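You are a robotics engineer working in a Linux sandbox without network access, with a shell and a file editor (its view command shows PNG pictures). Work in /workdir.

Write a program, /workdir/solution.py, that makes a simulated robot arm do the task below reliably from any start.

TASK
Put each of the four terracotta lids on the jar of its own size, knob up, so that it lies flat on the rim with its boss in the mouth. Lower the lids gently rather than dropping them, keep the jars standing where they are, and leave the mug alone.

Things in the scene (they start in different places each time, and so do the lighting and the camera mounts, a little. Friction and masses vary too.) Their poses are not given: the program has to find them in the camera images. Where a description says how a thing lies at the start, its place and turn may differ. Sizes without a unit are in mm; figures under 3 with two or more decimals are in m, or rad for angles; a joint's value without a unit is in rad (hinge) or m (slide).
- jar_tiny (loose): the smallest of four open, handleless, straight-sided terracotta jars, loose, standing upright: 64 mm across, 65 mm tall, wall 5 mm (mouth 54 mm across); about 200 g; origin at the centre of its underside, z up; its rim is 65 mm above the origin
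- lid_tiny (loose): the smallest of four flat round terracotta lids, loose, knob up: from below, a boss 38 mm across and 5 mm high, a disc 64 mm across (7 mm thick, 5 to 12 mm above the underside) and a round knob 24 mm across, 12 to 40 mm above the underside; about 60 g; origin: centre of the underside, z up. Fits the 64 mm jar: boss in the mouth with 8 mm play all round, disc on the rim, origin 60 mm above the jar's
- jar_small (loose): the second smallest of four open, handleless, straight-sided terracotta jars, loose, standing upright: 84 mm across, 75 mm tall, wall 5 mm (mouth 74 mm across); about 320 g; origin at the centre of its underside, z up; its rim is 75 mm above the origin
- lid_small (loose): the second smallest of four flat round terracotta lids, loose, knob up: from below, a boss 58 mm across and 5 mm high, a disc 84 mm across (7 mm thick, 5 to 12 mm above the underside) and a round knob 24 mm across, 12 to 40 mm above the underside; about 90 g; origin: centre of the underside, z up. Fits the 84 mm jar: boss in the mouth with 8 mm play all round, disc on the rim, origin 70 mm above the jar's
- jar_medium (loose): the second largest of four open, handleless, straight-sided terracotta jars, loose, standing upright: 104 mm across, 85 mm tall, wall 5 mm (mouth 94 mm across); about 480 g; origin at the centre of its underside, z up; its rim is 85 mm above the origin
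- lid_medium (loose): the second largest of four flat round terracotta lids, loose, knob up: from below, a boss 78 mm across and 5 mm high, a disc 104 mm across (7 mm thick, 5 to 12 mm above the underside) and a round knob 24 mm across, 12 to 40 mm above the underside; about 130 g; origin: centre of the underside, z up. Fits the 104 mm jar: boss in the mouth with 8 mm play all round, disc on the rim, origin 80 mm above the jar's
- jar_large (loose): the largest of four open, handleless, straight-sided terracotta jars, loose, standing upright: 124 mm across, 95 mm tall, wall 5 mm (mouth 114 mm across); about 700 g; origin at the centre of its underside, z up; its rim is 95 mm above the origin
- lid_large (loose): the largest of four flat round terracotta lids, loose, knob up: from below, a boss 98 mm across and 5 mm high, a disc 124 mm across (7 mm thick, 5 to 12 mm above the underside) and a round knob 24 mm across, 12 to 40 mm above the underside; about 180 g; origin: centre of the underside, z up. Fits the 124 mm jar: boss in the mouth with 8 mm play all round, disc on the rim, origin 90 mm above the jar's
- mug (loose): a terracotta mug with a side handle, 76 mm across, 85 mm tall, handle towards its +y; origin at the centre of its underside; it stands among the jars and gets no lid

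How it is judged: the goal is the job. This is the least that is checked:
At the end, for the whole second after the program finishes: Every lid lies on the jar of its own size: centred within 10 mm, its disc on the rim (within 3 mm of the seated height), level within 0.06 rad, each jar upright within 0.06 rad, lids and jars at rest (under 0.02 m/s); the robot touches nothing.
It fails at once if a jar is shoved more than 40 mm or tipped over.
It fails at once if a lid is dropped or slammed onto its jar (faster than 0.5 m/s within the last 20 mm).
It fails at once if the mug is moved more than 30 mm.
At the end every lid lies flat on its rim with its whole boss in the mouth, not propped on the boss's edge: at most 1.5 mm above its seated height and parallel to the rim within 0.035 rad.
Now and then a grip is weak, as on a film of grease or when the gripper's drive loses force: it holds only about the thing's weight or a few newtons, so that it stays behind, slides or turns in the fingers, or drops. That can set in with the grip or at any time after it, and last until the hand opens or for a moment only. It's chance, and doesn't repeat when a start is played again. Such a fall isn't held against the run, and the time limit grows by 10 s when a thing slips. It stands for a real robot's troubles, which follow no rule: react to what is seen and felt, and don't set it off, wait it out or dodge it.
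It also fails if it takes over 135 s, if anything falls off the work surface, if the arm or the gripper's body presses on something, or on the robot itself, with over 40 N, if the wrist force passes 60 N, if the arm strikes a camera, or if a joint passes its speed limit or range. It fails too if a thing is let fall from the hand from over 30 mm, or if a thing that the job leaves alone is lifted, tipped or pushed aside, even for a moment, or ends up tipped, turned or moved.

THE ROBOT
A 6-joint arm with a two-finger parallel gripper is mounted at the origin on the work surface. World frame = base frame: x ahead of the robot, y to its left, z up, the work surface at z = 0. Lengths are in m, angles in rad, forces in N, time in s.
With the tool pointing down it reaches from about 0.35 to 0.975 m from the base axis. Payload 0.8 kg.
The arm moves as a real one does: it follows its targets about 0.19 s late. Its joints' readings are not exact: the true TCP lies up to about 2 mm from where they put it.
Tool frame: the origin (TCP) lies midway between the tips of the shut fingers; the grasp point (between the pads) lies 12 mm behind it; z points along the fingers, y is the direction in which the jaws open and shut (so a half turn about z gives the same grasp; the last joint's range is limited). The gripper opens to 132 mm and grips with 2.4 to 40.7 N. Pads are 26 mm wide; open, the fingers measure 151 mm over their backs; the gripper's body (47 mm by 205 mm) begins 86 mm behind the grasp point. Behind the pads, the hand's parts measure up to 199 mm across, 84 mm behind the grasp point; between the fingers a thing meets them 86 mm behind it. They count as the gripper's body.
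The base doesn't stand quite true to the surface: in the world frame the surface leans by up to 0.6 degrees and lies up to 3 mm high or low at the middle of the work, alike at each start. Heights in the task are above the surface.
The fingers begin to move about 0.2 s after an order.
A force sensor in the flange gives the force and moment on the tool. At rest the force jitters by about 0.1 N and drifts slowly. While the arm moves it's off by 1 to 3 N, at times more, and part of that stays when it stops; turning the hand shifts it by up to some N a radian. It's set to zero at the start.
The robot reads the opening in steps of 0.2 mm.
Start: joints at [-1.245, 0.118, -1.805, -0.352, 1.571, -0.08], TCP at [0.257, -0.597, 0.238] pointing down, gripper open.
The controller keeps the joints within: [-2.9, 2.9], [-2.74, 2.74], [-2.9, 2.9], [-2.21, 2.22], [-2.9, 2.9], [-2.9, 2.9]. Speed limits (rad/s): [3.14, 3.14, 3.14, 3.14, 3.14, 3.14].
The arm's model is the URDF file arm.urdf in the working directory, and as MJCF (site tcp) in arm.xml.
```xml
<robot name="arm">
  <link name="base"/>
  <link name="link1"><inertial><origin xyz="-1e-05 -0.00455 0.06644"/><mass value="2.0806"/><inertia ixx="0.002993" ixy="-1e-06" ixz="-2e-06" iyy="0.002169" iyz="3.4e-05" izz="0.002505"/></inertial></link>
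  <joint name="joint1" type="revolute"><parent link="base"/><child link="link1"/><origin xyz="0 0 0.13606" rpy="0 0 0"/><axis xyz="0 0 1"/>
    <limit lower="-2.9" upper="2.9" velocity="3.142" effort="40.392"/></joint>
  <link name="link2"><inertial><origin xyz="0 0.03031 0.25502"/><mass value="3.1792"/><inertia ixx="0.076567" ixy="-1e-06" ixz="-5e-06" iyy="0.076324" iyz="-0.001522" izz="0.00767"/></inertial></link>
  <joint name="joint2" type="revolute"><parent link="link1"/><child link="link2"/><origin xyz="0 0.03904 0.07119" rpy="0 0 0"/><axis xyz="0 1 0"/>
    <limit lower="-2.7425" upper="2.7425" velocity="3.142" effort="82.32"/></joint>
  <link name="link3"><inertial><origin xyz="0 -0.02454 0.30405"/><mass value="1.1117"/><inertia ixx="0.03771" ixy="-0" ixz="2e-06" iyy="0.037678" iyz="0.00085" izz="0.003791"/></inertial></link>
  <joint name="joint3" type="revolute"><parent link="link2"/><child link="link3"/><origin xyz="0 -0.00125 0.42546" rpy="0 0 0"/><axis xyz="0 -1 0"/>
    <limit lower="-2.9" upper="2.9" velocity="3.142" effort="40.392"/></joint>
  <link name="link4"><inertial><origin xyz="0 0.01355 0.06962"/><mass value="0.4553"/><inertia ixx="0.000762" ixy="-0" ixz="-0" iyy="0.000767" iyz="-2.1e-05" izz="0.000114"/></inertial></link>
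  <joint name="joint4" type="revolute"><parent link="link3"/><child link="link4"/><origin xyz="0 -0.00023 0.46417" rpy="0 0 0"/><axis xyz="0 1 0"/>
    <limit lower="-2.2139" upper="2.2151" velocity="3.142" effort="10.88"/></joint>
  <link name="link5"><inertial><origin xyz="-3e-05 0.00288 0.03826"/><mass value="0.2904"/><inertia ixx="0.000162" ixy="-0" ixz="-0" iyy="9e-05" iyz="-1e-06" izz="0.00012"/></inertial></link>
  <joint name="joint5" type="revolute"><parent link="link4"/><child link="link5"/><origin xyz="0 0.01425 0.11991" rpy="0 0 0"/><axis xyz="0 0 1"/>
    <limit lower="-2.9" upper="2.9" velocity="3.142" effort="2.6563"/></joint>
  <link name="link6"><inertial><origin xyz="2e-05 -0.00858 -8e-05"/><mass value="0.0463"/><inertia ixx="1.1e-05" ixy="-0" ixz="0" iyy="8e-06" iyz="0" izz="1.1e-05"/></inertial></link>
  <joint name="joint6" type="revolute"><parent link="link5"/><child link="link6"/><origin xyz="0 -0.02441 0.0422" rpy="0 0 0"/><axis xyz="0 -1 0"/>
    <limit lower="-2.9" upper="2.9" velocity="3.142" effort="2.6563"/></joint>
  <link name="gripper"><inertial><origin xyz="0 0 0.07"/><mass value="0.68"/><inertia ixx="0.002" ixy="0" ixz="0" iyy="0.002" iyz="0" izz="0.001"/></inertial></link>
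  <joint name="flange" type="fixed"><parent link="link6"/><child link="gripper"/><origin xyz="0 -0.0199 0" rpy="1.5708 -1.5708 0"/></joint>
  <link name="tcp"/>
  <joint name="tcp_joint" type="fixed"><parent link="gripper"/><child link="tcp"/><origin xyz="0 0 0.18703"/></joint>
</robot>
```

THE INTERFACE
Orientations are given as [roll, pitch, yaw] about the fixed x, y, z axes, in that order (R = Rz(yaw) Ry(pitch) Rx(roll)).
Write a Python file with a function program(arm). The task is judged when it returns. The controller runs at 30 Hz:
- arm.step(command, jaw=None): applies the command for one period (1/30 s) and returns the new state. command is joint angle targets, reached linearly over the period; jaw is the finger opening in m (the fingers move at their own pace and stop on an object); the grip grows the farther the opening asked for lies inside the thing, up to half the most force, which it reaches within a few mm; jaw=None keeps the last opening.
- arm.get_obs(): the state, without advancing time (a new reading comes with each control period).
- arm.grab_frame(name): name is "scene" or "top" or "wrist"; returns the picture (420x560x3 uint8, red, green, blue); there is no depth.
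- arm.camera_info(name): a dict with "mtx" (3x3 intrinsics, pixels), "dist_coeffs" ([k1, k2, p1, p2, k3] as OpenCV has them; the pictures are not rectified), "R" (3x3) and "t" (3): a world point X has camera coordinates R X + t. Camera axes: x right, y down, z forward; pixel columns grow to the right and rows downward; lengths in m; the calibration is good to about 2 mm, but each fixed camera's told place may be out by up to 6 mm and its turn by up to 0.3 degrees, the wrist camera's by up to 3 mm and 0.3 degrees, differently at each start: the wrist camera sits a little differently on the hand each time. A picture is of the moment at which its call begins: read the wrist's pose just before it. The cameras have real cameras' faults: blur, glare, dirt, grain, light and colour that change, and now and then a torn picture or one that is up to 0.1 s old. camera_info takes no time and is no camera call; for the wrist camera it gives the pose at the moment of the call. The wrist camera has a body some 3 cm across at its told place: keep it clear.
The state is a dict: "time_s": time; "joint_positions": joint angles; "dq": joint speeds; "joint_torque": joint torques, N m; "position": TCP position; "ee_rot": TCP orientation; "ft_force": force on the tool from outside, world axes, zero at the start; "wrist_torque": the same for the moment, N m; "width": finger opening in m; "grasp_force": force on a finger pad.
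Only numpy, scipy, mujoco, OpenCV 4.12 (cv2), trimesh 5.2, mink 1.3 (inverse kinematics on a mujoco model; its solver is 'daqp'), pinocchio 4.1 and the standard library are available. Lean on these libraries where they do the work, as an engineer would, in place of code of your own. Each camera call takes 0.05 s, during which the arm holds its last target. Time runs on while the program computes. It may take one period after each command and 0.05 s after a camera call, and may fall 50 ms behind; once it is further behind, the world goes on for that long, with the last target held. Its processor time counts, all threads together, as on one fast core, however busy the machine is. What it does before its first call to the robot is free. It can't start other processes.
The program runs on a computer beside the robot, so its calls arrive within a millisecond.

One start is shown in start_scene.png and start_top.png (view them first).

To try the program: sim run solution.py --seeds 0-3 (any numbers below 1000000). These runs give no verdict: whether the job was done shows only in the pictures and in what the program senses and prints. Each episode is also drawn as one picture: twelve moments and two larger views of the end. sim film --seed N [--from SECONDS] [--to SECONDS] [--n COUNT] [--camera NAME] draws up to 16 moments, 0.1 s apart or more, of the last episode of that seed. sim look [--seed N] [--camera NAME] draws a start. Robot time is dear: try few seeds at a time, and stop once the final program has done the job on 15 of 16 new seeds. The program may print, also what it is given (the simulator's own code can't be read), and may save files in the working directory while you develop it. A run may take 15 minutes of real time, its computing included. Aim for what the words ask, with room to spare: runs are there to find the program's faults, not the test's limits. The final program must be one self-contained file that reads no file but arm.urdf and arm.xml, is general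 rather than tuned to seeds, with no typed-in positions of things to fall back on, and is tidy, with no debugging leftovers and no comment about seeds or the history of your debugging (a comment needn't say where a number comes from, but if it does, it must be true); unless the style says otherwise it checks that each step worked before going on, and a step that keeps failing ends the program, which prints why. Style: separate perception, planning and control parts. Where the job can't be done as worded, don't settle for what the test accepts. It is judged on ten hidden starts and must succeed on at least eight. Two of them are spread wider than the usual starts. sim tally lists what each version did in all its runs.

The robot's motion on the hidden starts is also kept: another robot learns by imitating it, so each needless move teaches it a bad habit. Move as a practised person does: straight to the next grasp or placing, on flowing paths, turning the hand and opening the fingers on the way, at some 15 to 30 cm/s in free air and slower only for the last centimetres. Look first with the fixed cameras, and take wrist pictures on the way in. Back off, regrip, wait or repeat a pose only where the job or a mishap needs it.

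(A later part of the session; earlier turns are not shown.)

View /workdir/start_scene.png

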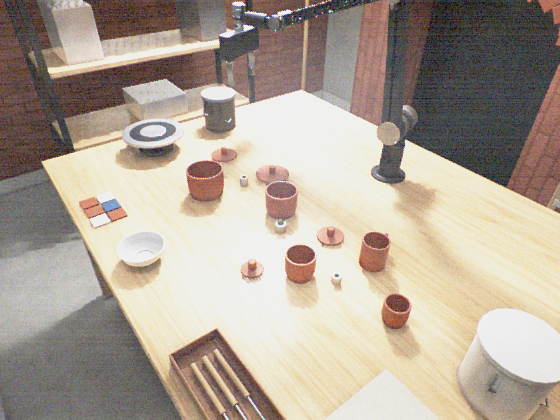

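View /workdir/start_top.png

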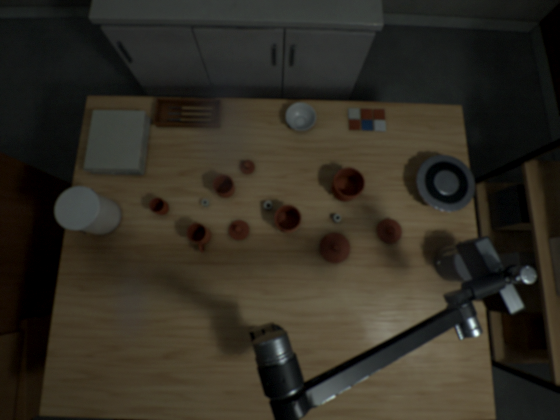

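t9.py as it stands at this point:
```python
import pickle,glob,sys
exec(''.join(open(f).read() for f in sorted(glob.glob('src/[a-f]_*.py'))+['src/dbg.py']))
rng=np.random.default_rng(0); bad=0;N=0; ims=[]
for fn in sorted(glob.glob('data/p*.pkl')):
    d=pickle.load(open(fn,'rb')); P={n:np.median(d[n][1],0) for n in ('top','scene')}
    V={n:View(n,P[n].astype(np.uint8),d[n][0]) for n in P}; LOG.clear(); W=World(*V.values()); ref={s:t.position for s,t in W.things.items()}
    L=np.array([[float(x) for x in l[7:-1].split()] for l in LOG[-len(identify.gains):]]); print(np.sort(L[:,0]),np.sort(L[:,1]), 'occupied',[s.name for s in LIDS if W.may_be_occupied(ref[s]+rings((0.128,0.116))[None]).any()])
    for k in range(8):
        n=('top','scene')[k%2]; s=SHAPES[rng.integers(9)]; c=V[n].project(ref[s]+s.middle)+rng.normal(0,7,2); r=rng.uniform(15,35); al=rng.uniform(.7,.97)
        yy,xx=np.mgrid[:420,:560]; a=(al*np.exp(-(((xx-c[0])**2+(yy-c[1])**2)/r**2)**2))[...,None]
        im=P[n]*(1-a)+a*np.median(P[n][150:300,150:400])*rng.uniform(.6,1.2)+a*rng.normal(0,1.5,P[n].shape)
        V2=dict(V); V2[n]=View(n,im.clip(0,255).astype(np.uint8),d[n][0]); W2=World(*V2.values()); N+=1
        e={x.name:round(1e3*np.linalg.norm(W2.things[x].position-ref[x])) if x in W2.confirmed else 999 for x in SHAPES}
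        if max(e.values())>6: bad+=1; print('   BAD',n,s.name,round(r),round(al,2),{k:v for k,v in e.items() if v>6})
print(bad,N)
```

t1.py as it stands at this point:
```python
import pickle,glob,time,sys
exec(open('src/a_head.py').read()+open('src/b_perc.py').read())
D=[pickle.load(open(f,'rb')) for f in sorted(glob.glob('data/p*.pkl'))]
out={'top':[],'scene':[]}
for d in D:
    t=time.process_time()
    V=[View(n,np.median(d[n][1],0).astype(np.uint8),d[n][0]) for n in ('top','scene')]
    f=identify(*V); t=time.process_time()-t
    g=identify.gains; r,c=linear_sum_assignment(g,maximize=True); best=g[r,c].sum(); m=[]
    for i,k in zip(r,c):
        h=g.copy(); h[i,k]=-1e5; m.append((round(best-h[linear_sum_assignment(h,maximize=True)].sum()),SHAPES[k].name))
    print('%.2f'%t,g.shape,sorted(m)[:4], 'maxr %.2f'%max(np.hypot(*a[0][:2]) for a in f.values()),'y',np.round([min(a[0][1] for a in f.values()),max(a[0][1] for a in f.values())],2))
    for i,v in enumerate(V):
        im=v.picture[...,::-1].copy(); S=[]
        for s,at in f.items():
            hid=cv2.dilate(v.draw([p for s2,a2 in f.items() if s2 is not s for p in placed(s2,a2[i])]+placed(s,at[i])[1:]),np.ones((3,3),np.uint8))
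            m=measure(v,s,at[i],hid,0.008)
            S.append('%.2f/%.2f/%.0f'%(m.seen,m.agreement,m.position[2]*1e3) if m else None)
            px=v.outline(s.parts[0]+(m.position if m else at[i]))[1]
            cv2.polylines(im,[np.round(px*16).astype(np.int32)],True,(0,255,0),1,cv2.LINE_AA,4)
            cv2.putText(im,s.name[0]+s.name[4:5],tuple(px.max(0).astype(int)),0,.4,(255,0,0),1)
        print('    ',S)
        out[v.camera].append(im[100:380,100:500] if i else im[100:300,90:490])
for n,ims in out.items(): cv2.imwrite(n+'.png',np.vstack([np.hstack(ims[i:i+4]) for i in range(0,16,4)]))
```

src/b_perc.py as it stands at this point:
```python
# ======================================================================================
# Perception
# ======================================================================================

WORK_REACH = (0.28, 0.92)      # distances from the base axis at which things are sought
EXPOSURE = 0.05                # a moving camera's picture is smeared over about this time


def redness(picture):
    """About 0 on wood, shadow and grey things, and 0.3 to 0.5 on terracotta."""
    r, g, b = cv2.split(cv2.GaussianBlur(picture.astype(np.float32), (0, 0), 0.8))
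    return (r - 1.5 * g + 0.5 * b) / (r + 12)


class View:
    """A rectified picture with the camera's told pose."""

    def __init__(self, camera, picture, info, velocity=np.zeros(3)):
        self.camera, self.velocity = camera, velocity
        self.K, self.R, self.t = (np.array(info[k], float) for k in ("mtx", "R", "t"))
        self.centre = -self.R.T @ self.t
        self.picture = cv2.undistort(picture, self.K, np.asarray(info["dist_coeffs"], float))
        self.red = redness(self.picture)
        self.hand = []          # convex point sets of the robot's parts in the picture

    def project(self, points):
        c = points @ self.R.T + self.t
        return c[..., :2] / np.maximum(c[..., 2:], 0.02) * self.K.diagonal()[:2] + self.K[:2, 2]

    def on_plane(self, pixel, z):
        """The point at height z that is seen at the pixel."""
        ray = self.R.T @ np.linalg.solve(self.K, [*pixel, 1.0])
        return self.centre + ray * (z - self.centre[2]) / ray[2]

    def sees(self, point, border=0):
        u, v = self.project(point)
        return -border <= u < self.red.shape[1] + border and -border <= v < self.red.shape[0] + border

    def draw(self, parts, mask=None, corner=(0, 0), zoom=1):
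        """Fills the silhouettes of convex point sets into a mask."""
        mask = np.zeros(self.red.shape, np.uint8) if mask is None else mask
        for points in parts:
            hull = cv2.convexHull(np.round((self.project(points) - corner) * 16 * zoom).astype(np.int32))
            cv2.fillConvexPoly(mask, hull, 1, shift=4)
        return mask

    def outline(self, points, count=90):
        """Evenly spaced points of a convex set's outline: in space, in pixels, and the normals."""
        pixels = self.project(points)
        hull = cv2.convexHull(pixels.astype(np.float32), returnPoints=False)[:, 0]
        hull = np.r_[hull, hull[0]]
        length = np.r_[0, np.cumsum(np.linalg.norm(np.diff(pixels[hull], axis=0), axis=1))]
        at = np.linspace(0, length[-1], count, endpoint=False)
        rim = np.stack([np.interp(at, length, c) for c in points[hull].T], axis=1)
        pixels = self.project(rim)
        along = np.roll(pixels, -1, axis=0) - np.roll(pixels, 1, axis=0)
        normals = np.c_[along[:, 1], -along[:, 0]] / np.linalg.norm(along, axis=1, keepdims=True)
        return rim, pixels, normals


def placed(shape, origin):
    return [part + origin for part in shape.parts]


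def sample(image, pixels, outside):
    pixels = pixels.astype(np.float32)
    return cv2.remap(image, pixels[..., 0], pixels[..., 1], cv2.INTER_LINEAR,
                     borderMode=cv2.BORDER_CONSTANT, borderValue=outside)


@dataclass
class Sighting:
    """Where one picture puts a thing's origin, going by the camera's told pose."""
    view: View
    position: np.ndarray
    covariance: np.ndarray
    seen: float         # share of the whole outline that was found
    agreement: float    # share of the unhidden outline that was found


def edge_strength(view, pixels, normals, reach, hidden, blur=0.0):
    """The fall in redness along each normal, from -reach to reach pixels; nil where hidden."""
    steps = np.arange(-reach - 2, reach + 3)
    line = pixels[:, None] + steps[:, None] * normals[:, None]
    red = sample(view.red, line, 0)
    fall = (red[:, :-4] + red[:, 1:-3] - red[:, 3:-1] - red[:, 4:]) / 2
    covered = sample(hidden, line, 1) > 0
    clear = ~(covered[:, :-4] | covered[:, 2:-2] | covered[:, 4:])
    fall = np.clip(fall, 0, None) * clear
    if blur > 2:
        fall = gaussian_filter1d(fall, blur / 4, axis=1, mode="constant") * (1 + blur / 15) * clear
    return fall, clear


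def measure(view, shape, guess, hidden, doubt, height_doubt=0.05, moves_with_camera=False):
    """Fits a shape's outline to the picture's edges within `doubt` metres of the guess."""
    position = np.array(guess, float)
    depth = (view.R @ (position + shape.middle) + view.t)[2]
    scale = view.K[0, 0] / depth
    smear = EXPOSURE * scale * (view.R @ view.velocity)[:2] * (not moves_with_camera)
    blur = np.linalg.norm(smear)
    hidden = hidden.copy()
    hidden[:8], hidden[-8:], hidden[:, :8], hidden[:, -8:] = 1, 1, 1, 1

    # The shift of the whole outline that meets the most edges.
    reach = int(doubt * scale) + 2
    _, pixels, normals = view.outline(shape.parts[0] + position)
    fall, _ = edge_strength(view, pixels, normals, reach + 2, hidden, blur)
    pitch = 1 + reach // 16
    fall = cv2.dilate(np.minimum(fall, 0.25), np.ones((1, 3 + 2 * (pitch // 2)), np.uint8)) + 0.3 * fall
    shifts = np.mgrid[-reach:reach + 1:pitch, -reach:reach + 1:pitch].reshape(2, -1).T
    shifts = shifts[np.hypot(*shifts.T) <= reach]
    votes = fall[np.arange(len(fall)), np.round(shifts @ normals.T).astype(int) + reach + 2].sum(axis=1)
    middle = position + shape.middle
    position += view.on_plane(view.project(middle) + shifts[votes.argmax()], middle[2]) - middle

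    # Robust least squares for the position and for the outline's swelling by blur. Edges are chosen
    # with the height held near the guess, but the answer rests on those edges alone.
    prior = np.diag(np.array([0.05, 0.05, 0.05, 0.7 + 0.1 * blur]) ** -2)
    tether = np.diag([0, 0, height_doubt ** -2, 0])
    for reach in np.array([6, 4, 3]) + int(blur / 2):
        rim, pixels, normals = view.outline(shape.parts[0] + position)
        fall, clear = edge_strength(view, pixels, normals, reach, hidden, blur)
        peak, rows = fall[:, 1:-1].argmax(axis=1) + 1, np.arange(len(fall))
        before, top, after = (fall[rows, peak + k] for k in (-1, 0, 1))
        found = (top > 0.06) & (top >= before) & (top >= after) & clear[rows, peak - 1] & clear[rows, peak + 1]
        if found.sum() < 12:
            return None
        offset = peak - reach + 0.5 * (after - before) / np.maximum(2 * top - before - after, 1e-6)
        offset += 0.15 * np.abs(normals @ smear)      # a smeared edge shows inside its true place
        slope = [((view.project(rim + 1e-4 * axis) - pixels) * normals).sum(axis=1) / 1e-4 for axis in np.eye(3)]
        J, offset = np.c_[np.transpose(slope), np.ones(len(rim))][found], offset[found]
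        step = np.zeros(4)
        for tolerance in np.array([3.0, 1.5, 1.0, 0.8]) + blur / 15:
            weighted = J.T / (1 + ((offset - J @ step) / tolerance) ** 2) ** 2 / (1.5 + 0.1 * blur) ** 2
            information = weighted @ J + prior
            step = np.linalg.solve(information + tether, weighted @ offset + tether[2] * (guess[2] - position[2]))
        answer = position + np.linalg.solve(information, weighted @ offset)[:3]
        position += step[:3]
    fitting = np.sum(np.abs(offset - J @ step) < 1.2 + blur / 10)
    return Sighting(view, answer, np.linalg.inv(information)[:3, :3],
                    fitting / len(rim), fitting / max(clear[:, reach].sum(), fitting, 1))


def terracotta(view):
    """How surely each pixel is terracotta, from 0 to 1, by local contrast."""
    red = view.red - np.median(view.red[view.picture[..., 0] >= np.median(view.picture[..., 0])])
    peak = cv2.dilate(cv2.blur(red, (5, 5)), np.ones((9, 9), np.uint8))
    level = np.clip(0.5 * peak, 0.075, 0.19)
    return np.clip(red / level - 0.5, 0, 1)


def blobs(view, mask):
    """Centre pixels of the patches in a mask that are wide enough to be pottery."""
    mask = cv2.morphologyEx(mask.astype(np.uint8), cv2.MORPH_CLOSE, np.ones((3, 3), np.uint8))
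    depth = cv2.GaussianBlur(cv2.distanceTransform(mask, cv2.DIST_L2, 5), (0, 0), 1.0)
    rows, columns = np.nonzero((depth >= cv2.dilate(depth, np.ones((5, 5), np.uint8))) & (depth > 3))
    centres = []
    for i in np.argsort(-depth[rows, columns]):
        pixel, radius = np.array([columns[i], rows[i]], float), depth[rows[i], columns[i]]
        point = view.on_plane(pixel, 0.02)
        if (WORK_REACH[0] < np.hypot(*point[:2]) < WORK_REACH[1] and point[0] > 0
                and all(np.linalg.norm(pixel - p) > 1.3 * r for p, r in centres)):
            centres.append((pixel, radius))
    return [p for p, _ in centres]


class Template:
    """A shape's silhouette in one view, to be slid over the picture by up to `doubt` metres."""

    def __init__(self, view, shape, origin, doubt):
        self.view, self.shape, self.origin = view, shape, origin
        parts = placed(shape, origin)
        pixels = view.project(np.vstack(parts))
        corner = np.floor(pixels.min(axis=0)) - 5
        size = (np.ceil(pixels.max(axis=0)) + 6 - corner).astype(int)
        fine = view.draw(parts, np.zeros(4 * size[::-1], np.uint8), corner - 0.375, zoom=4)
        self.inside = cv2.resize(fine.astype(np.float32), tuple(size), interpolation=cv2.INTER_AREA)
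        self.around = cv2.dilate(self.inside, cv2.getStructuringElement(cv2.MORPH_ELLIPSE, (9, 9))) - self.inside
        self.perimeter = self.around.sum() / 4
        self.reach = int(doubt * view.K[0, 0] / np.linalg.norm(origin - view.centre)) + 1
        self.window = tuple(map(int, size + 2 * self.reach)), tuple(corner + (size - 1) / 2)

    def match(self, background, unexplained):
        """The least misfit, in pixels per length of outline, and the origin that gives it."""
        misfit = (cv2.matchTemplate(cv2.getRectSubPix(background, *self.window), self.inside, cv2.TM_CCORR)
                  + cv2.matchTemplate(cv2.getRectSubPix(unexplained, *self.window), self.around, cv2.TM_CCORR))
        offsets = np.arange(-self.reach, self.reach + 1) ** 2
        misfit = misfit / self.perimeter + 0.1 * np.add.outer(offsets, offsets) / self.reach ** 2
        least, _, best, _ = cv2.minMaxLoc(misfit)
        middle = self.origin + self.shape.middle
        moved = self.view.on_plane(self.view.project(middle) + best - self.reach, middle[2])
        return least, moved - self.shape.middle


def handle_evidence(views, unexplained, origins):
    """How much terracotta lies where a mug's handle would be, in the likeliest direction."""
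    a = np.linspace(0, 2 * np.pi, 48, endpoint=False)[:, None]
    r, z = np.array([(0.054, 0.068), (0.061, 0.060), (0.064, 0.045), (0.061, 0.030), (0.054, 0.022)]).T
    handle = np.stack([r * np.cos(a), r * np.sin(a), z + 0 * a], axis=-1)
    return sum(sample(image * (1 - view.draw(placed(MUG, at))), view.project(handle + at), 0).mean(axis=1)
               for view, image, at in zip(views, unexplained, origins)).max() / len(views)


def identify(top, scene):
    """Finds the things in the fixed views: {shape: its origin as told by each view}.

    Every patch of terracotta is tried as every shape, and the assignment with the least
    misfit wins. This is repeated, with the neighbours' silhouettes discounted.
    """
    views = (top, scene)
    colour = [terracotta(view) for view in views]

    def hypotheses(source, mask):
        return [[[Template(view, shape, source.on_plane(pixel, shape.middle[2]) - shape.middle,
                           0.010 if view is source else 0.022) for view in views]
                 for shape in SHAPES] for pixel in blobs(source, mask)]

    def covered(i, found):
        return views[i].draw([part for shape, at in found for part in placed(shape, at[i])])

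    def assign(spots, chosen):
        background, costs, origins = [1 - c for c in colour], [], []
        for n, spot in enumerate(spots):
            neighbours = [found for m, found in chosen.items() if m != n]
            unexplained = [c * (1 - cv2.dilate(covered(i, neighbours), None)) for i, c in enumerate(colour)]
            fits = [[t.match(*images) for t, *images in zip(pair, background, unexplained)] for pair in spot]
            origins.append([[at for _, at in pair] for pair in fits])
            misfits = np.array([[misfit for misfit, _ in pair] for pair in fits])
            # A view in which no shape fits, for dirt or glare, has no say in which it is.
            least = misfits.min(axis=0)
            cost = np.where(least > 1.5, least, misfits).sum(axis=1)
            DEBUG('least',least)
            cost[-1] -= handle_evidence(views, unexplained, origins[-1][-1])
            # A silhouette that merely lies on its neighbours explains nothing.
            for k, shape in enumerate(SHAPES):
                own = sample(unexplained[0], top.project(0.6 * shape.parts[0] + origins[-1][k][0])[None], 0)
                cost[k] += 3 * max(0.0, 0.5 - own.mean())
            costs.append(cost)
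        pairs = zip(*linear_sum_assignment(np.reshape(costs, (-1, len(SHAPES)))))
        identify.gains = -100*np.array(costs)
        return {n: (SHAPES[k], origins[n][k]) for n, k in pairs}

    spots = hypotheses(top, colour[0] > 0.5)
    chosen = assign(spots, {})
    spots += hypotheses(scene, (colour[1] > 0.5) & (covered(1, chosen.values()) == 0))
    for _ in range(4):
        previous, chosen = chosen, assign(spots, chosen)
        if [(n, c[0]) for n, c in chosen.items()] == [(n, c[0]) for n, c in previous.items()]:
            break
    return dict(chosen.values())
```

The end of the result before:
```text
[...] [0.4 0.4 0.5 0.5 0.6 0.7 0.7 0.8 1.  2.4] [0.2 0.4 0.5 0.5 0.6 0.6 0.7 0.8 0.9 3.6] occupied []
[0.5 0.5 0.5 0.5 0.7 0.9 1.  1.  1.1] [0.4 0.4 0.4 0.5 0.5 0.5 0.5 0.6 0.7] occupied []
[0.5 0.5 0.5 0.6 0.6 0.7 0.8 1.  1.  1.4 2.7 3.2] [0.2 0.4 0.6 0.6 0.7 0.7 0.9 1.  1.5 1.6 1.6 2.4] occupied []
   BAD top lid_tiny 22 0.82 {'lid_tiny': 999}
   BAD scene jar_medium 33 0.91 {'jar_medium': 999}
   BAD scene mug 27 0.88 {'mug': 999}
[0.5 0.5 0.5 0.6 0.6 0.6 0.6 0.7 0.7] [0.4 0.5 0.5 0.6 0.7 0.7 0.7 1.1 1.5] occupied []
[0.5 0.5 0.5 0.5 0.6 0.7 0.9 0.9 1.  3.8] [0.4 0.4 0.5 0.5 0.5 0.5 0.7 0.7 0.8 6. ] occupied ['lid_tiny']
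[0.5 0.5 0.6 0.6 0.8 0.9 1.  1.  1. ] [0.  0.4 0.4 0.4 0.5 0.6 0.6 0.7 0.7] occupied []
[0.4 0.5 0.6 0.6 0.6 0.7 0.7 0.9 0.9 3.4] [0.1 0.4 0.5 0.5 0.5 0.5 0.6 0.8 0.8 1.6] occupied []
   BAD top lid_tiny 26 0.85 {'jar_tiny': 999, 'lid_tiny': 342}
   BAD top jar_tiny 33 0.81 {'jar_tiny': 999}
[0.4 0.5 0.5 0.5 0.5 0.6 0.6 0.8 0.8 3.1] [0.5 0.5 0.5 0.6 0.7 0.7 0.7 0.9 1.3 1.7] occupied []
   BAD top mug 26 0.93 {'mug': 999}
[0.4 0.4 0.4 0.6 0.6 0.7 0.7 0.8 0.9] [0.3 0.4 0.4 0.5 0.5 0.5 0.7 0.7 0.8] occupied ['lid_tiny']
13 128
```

```bash
cd /workdir; python3 - <<'E'
s=open('src/b_perc.py').read()
i=s.index("            # A view in which no shape fits"); j=s.index("            costs.append(cost)")
s=s[:i]+'''            # A silhouette that merely lies on its neighbours explains nothing.
            own = np.array([[sample(image, view.project(0.6 * shape.parts[0] + at)[None], 0).mean()
                             for view, image, at in zip(views, unexplained, pair)]
                            for shape, pair in zip(SHAPES, origins[-1])])
            misfits += 3 * np.maximum(0.5 - own, 0)
            # A view in which no shape fits, for dirt, glare or things in front, has little say.
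            least = misfits.min(axis=0)
            say = np.interp(least, [1.1, 2.0], [1.0, 0.15])
            cost = (misfits - least) @ say + 3 * least.min() + 0.3 * least.max()
            cost[-1] -= handle_evidence(views, unexplained, origins[-1][-1])
            DEBUG('least',least)
'''+s[j:]
open('src/b_perc.py','w').write(s)
E
OMP_NUM_THREADS=1 python3 t9.py | grep -v occ; sed -i "s|^exec(open.*|exec(open('src/a_head.py').read()+open('src/b_perc.py').read()+open('src/dbg.py').read())|" t1.py;  OMP_NUM_THREADS=1 python3 t1.py | grep maxr
```

```text
   BAD top lid_medium 34 0.73 {'lid_medium': 999}
   BAD top lid_tiny 22 0.82 {'lid_tiny': 999}
2 128
0.40 (9, 9) [(135, 'jar_small'), (135, 'mug'), (388, 'jar_tiny'), (388, 'lid_tiny')] maxr 0.72 y [-0.4  0.4]
0.35 (11, 9) [(102, 'jar_small'), (102, 'mug'), (334, 'jar_tiny'), (334, 'lid_tiny')] maxr 0.71 y [-0.3  0.4]
0.40 (13, 9) [(159, 'jar_small'), (159, 'mug'), (329, 'lid_small'), (376, 'jar_tiny')] maxr 0.72 y [-0.4  0.4]
0.39 (13, 9) [(116, 'jar_small'), (116, 'mug'), (368, 'jar_tiny'), (368, 'lid_tiny')] maxr 0.71 y [-0.3  0.3]
0.37 (12, 9) [(102, 'jar_small'), (102, 'mug'), (429, 'jar_tiny'), (429, 'lid_tiny')] maxr 0.70 y [-0.4  0.4]
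0.30 (9, 9) [(132, 'jar_small'), (132, 'mug'), (427, 'jar_tiny'), (427, 'lid_tiny')] maxr 0.70 y [-0.5  0.4]
0.63 (22, 9) [(125, 'jar_small'), (125, 'mug'), (270, 'lid_small'), (280, 'lid_medium')] maxr 0.72 y [-0.5  0.4]
0.32 (10, 9) [(174, 'jar_small'), (174, 'mug'), (327, 'jar_tiny'), (327, 'lid_tiny')] maxr 0.69 y [-0.3  0.4]
0.30 (9, 9) [(181, 'jar_small'), (181, 'mug'), (304, 'jar_tiny'), (304, 'lid_tiny')] maxr 0.71 y [-0.4  0.5]
0.38 (12, 9) [(143, 'jar_small'), (143, 'mug'), (259, 'jar_tiny'), (259, 'lid_tiny')] maxr 0.72 y [-0.4  0.4]
0.29 (9, 9) [(158, 'jar_small'), (158, 'mug'), (373, 'jar_tiny'), (373, 'lid_small')] maxr 0.71 y [-0.4  0.4]
0.33 (10, 9) [(155, 'jar_small'), (155, 'mug'), (476, 'jar_tiny'), (476, 'lid_tiny')] maxr 0.71 y [-0.4  0.4]
0.29 (9, 9) [(126, 'jar_small'), (126, 'mug'), (287, 'jar_tiny'), (424, 'lid_tiny')] maxr 0.72 y [-0.5  0.4]
0.33 (10, 9) [(123, 'jar_small'), (123, 'mug'), (334, 'jar_tiny'), (334, 'lid_tiny')] maxr 0.69 y [-0.4  0.4]
0.31 (10, 9) [(104, 'jar_small'), (104, 'mug'), (388, 'jar_tiny'), (388, 'lid_tiny')] maxr 0.79 y [-0.4  0.3]
0.31 (9, 9) [(157, 'jar_small'), (157, 'mug'), (428, 'jar_tiny'), (428, 'lid_tiny')] maxr 0.72 y [-0.5  0.4]
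```

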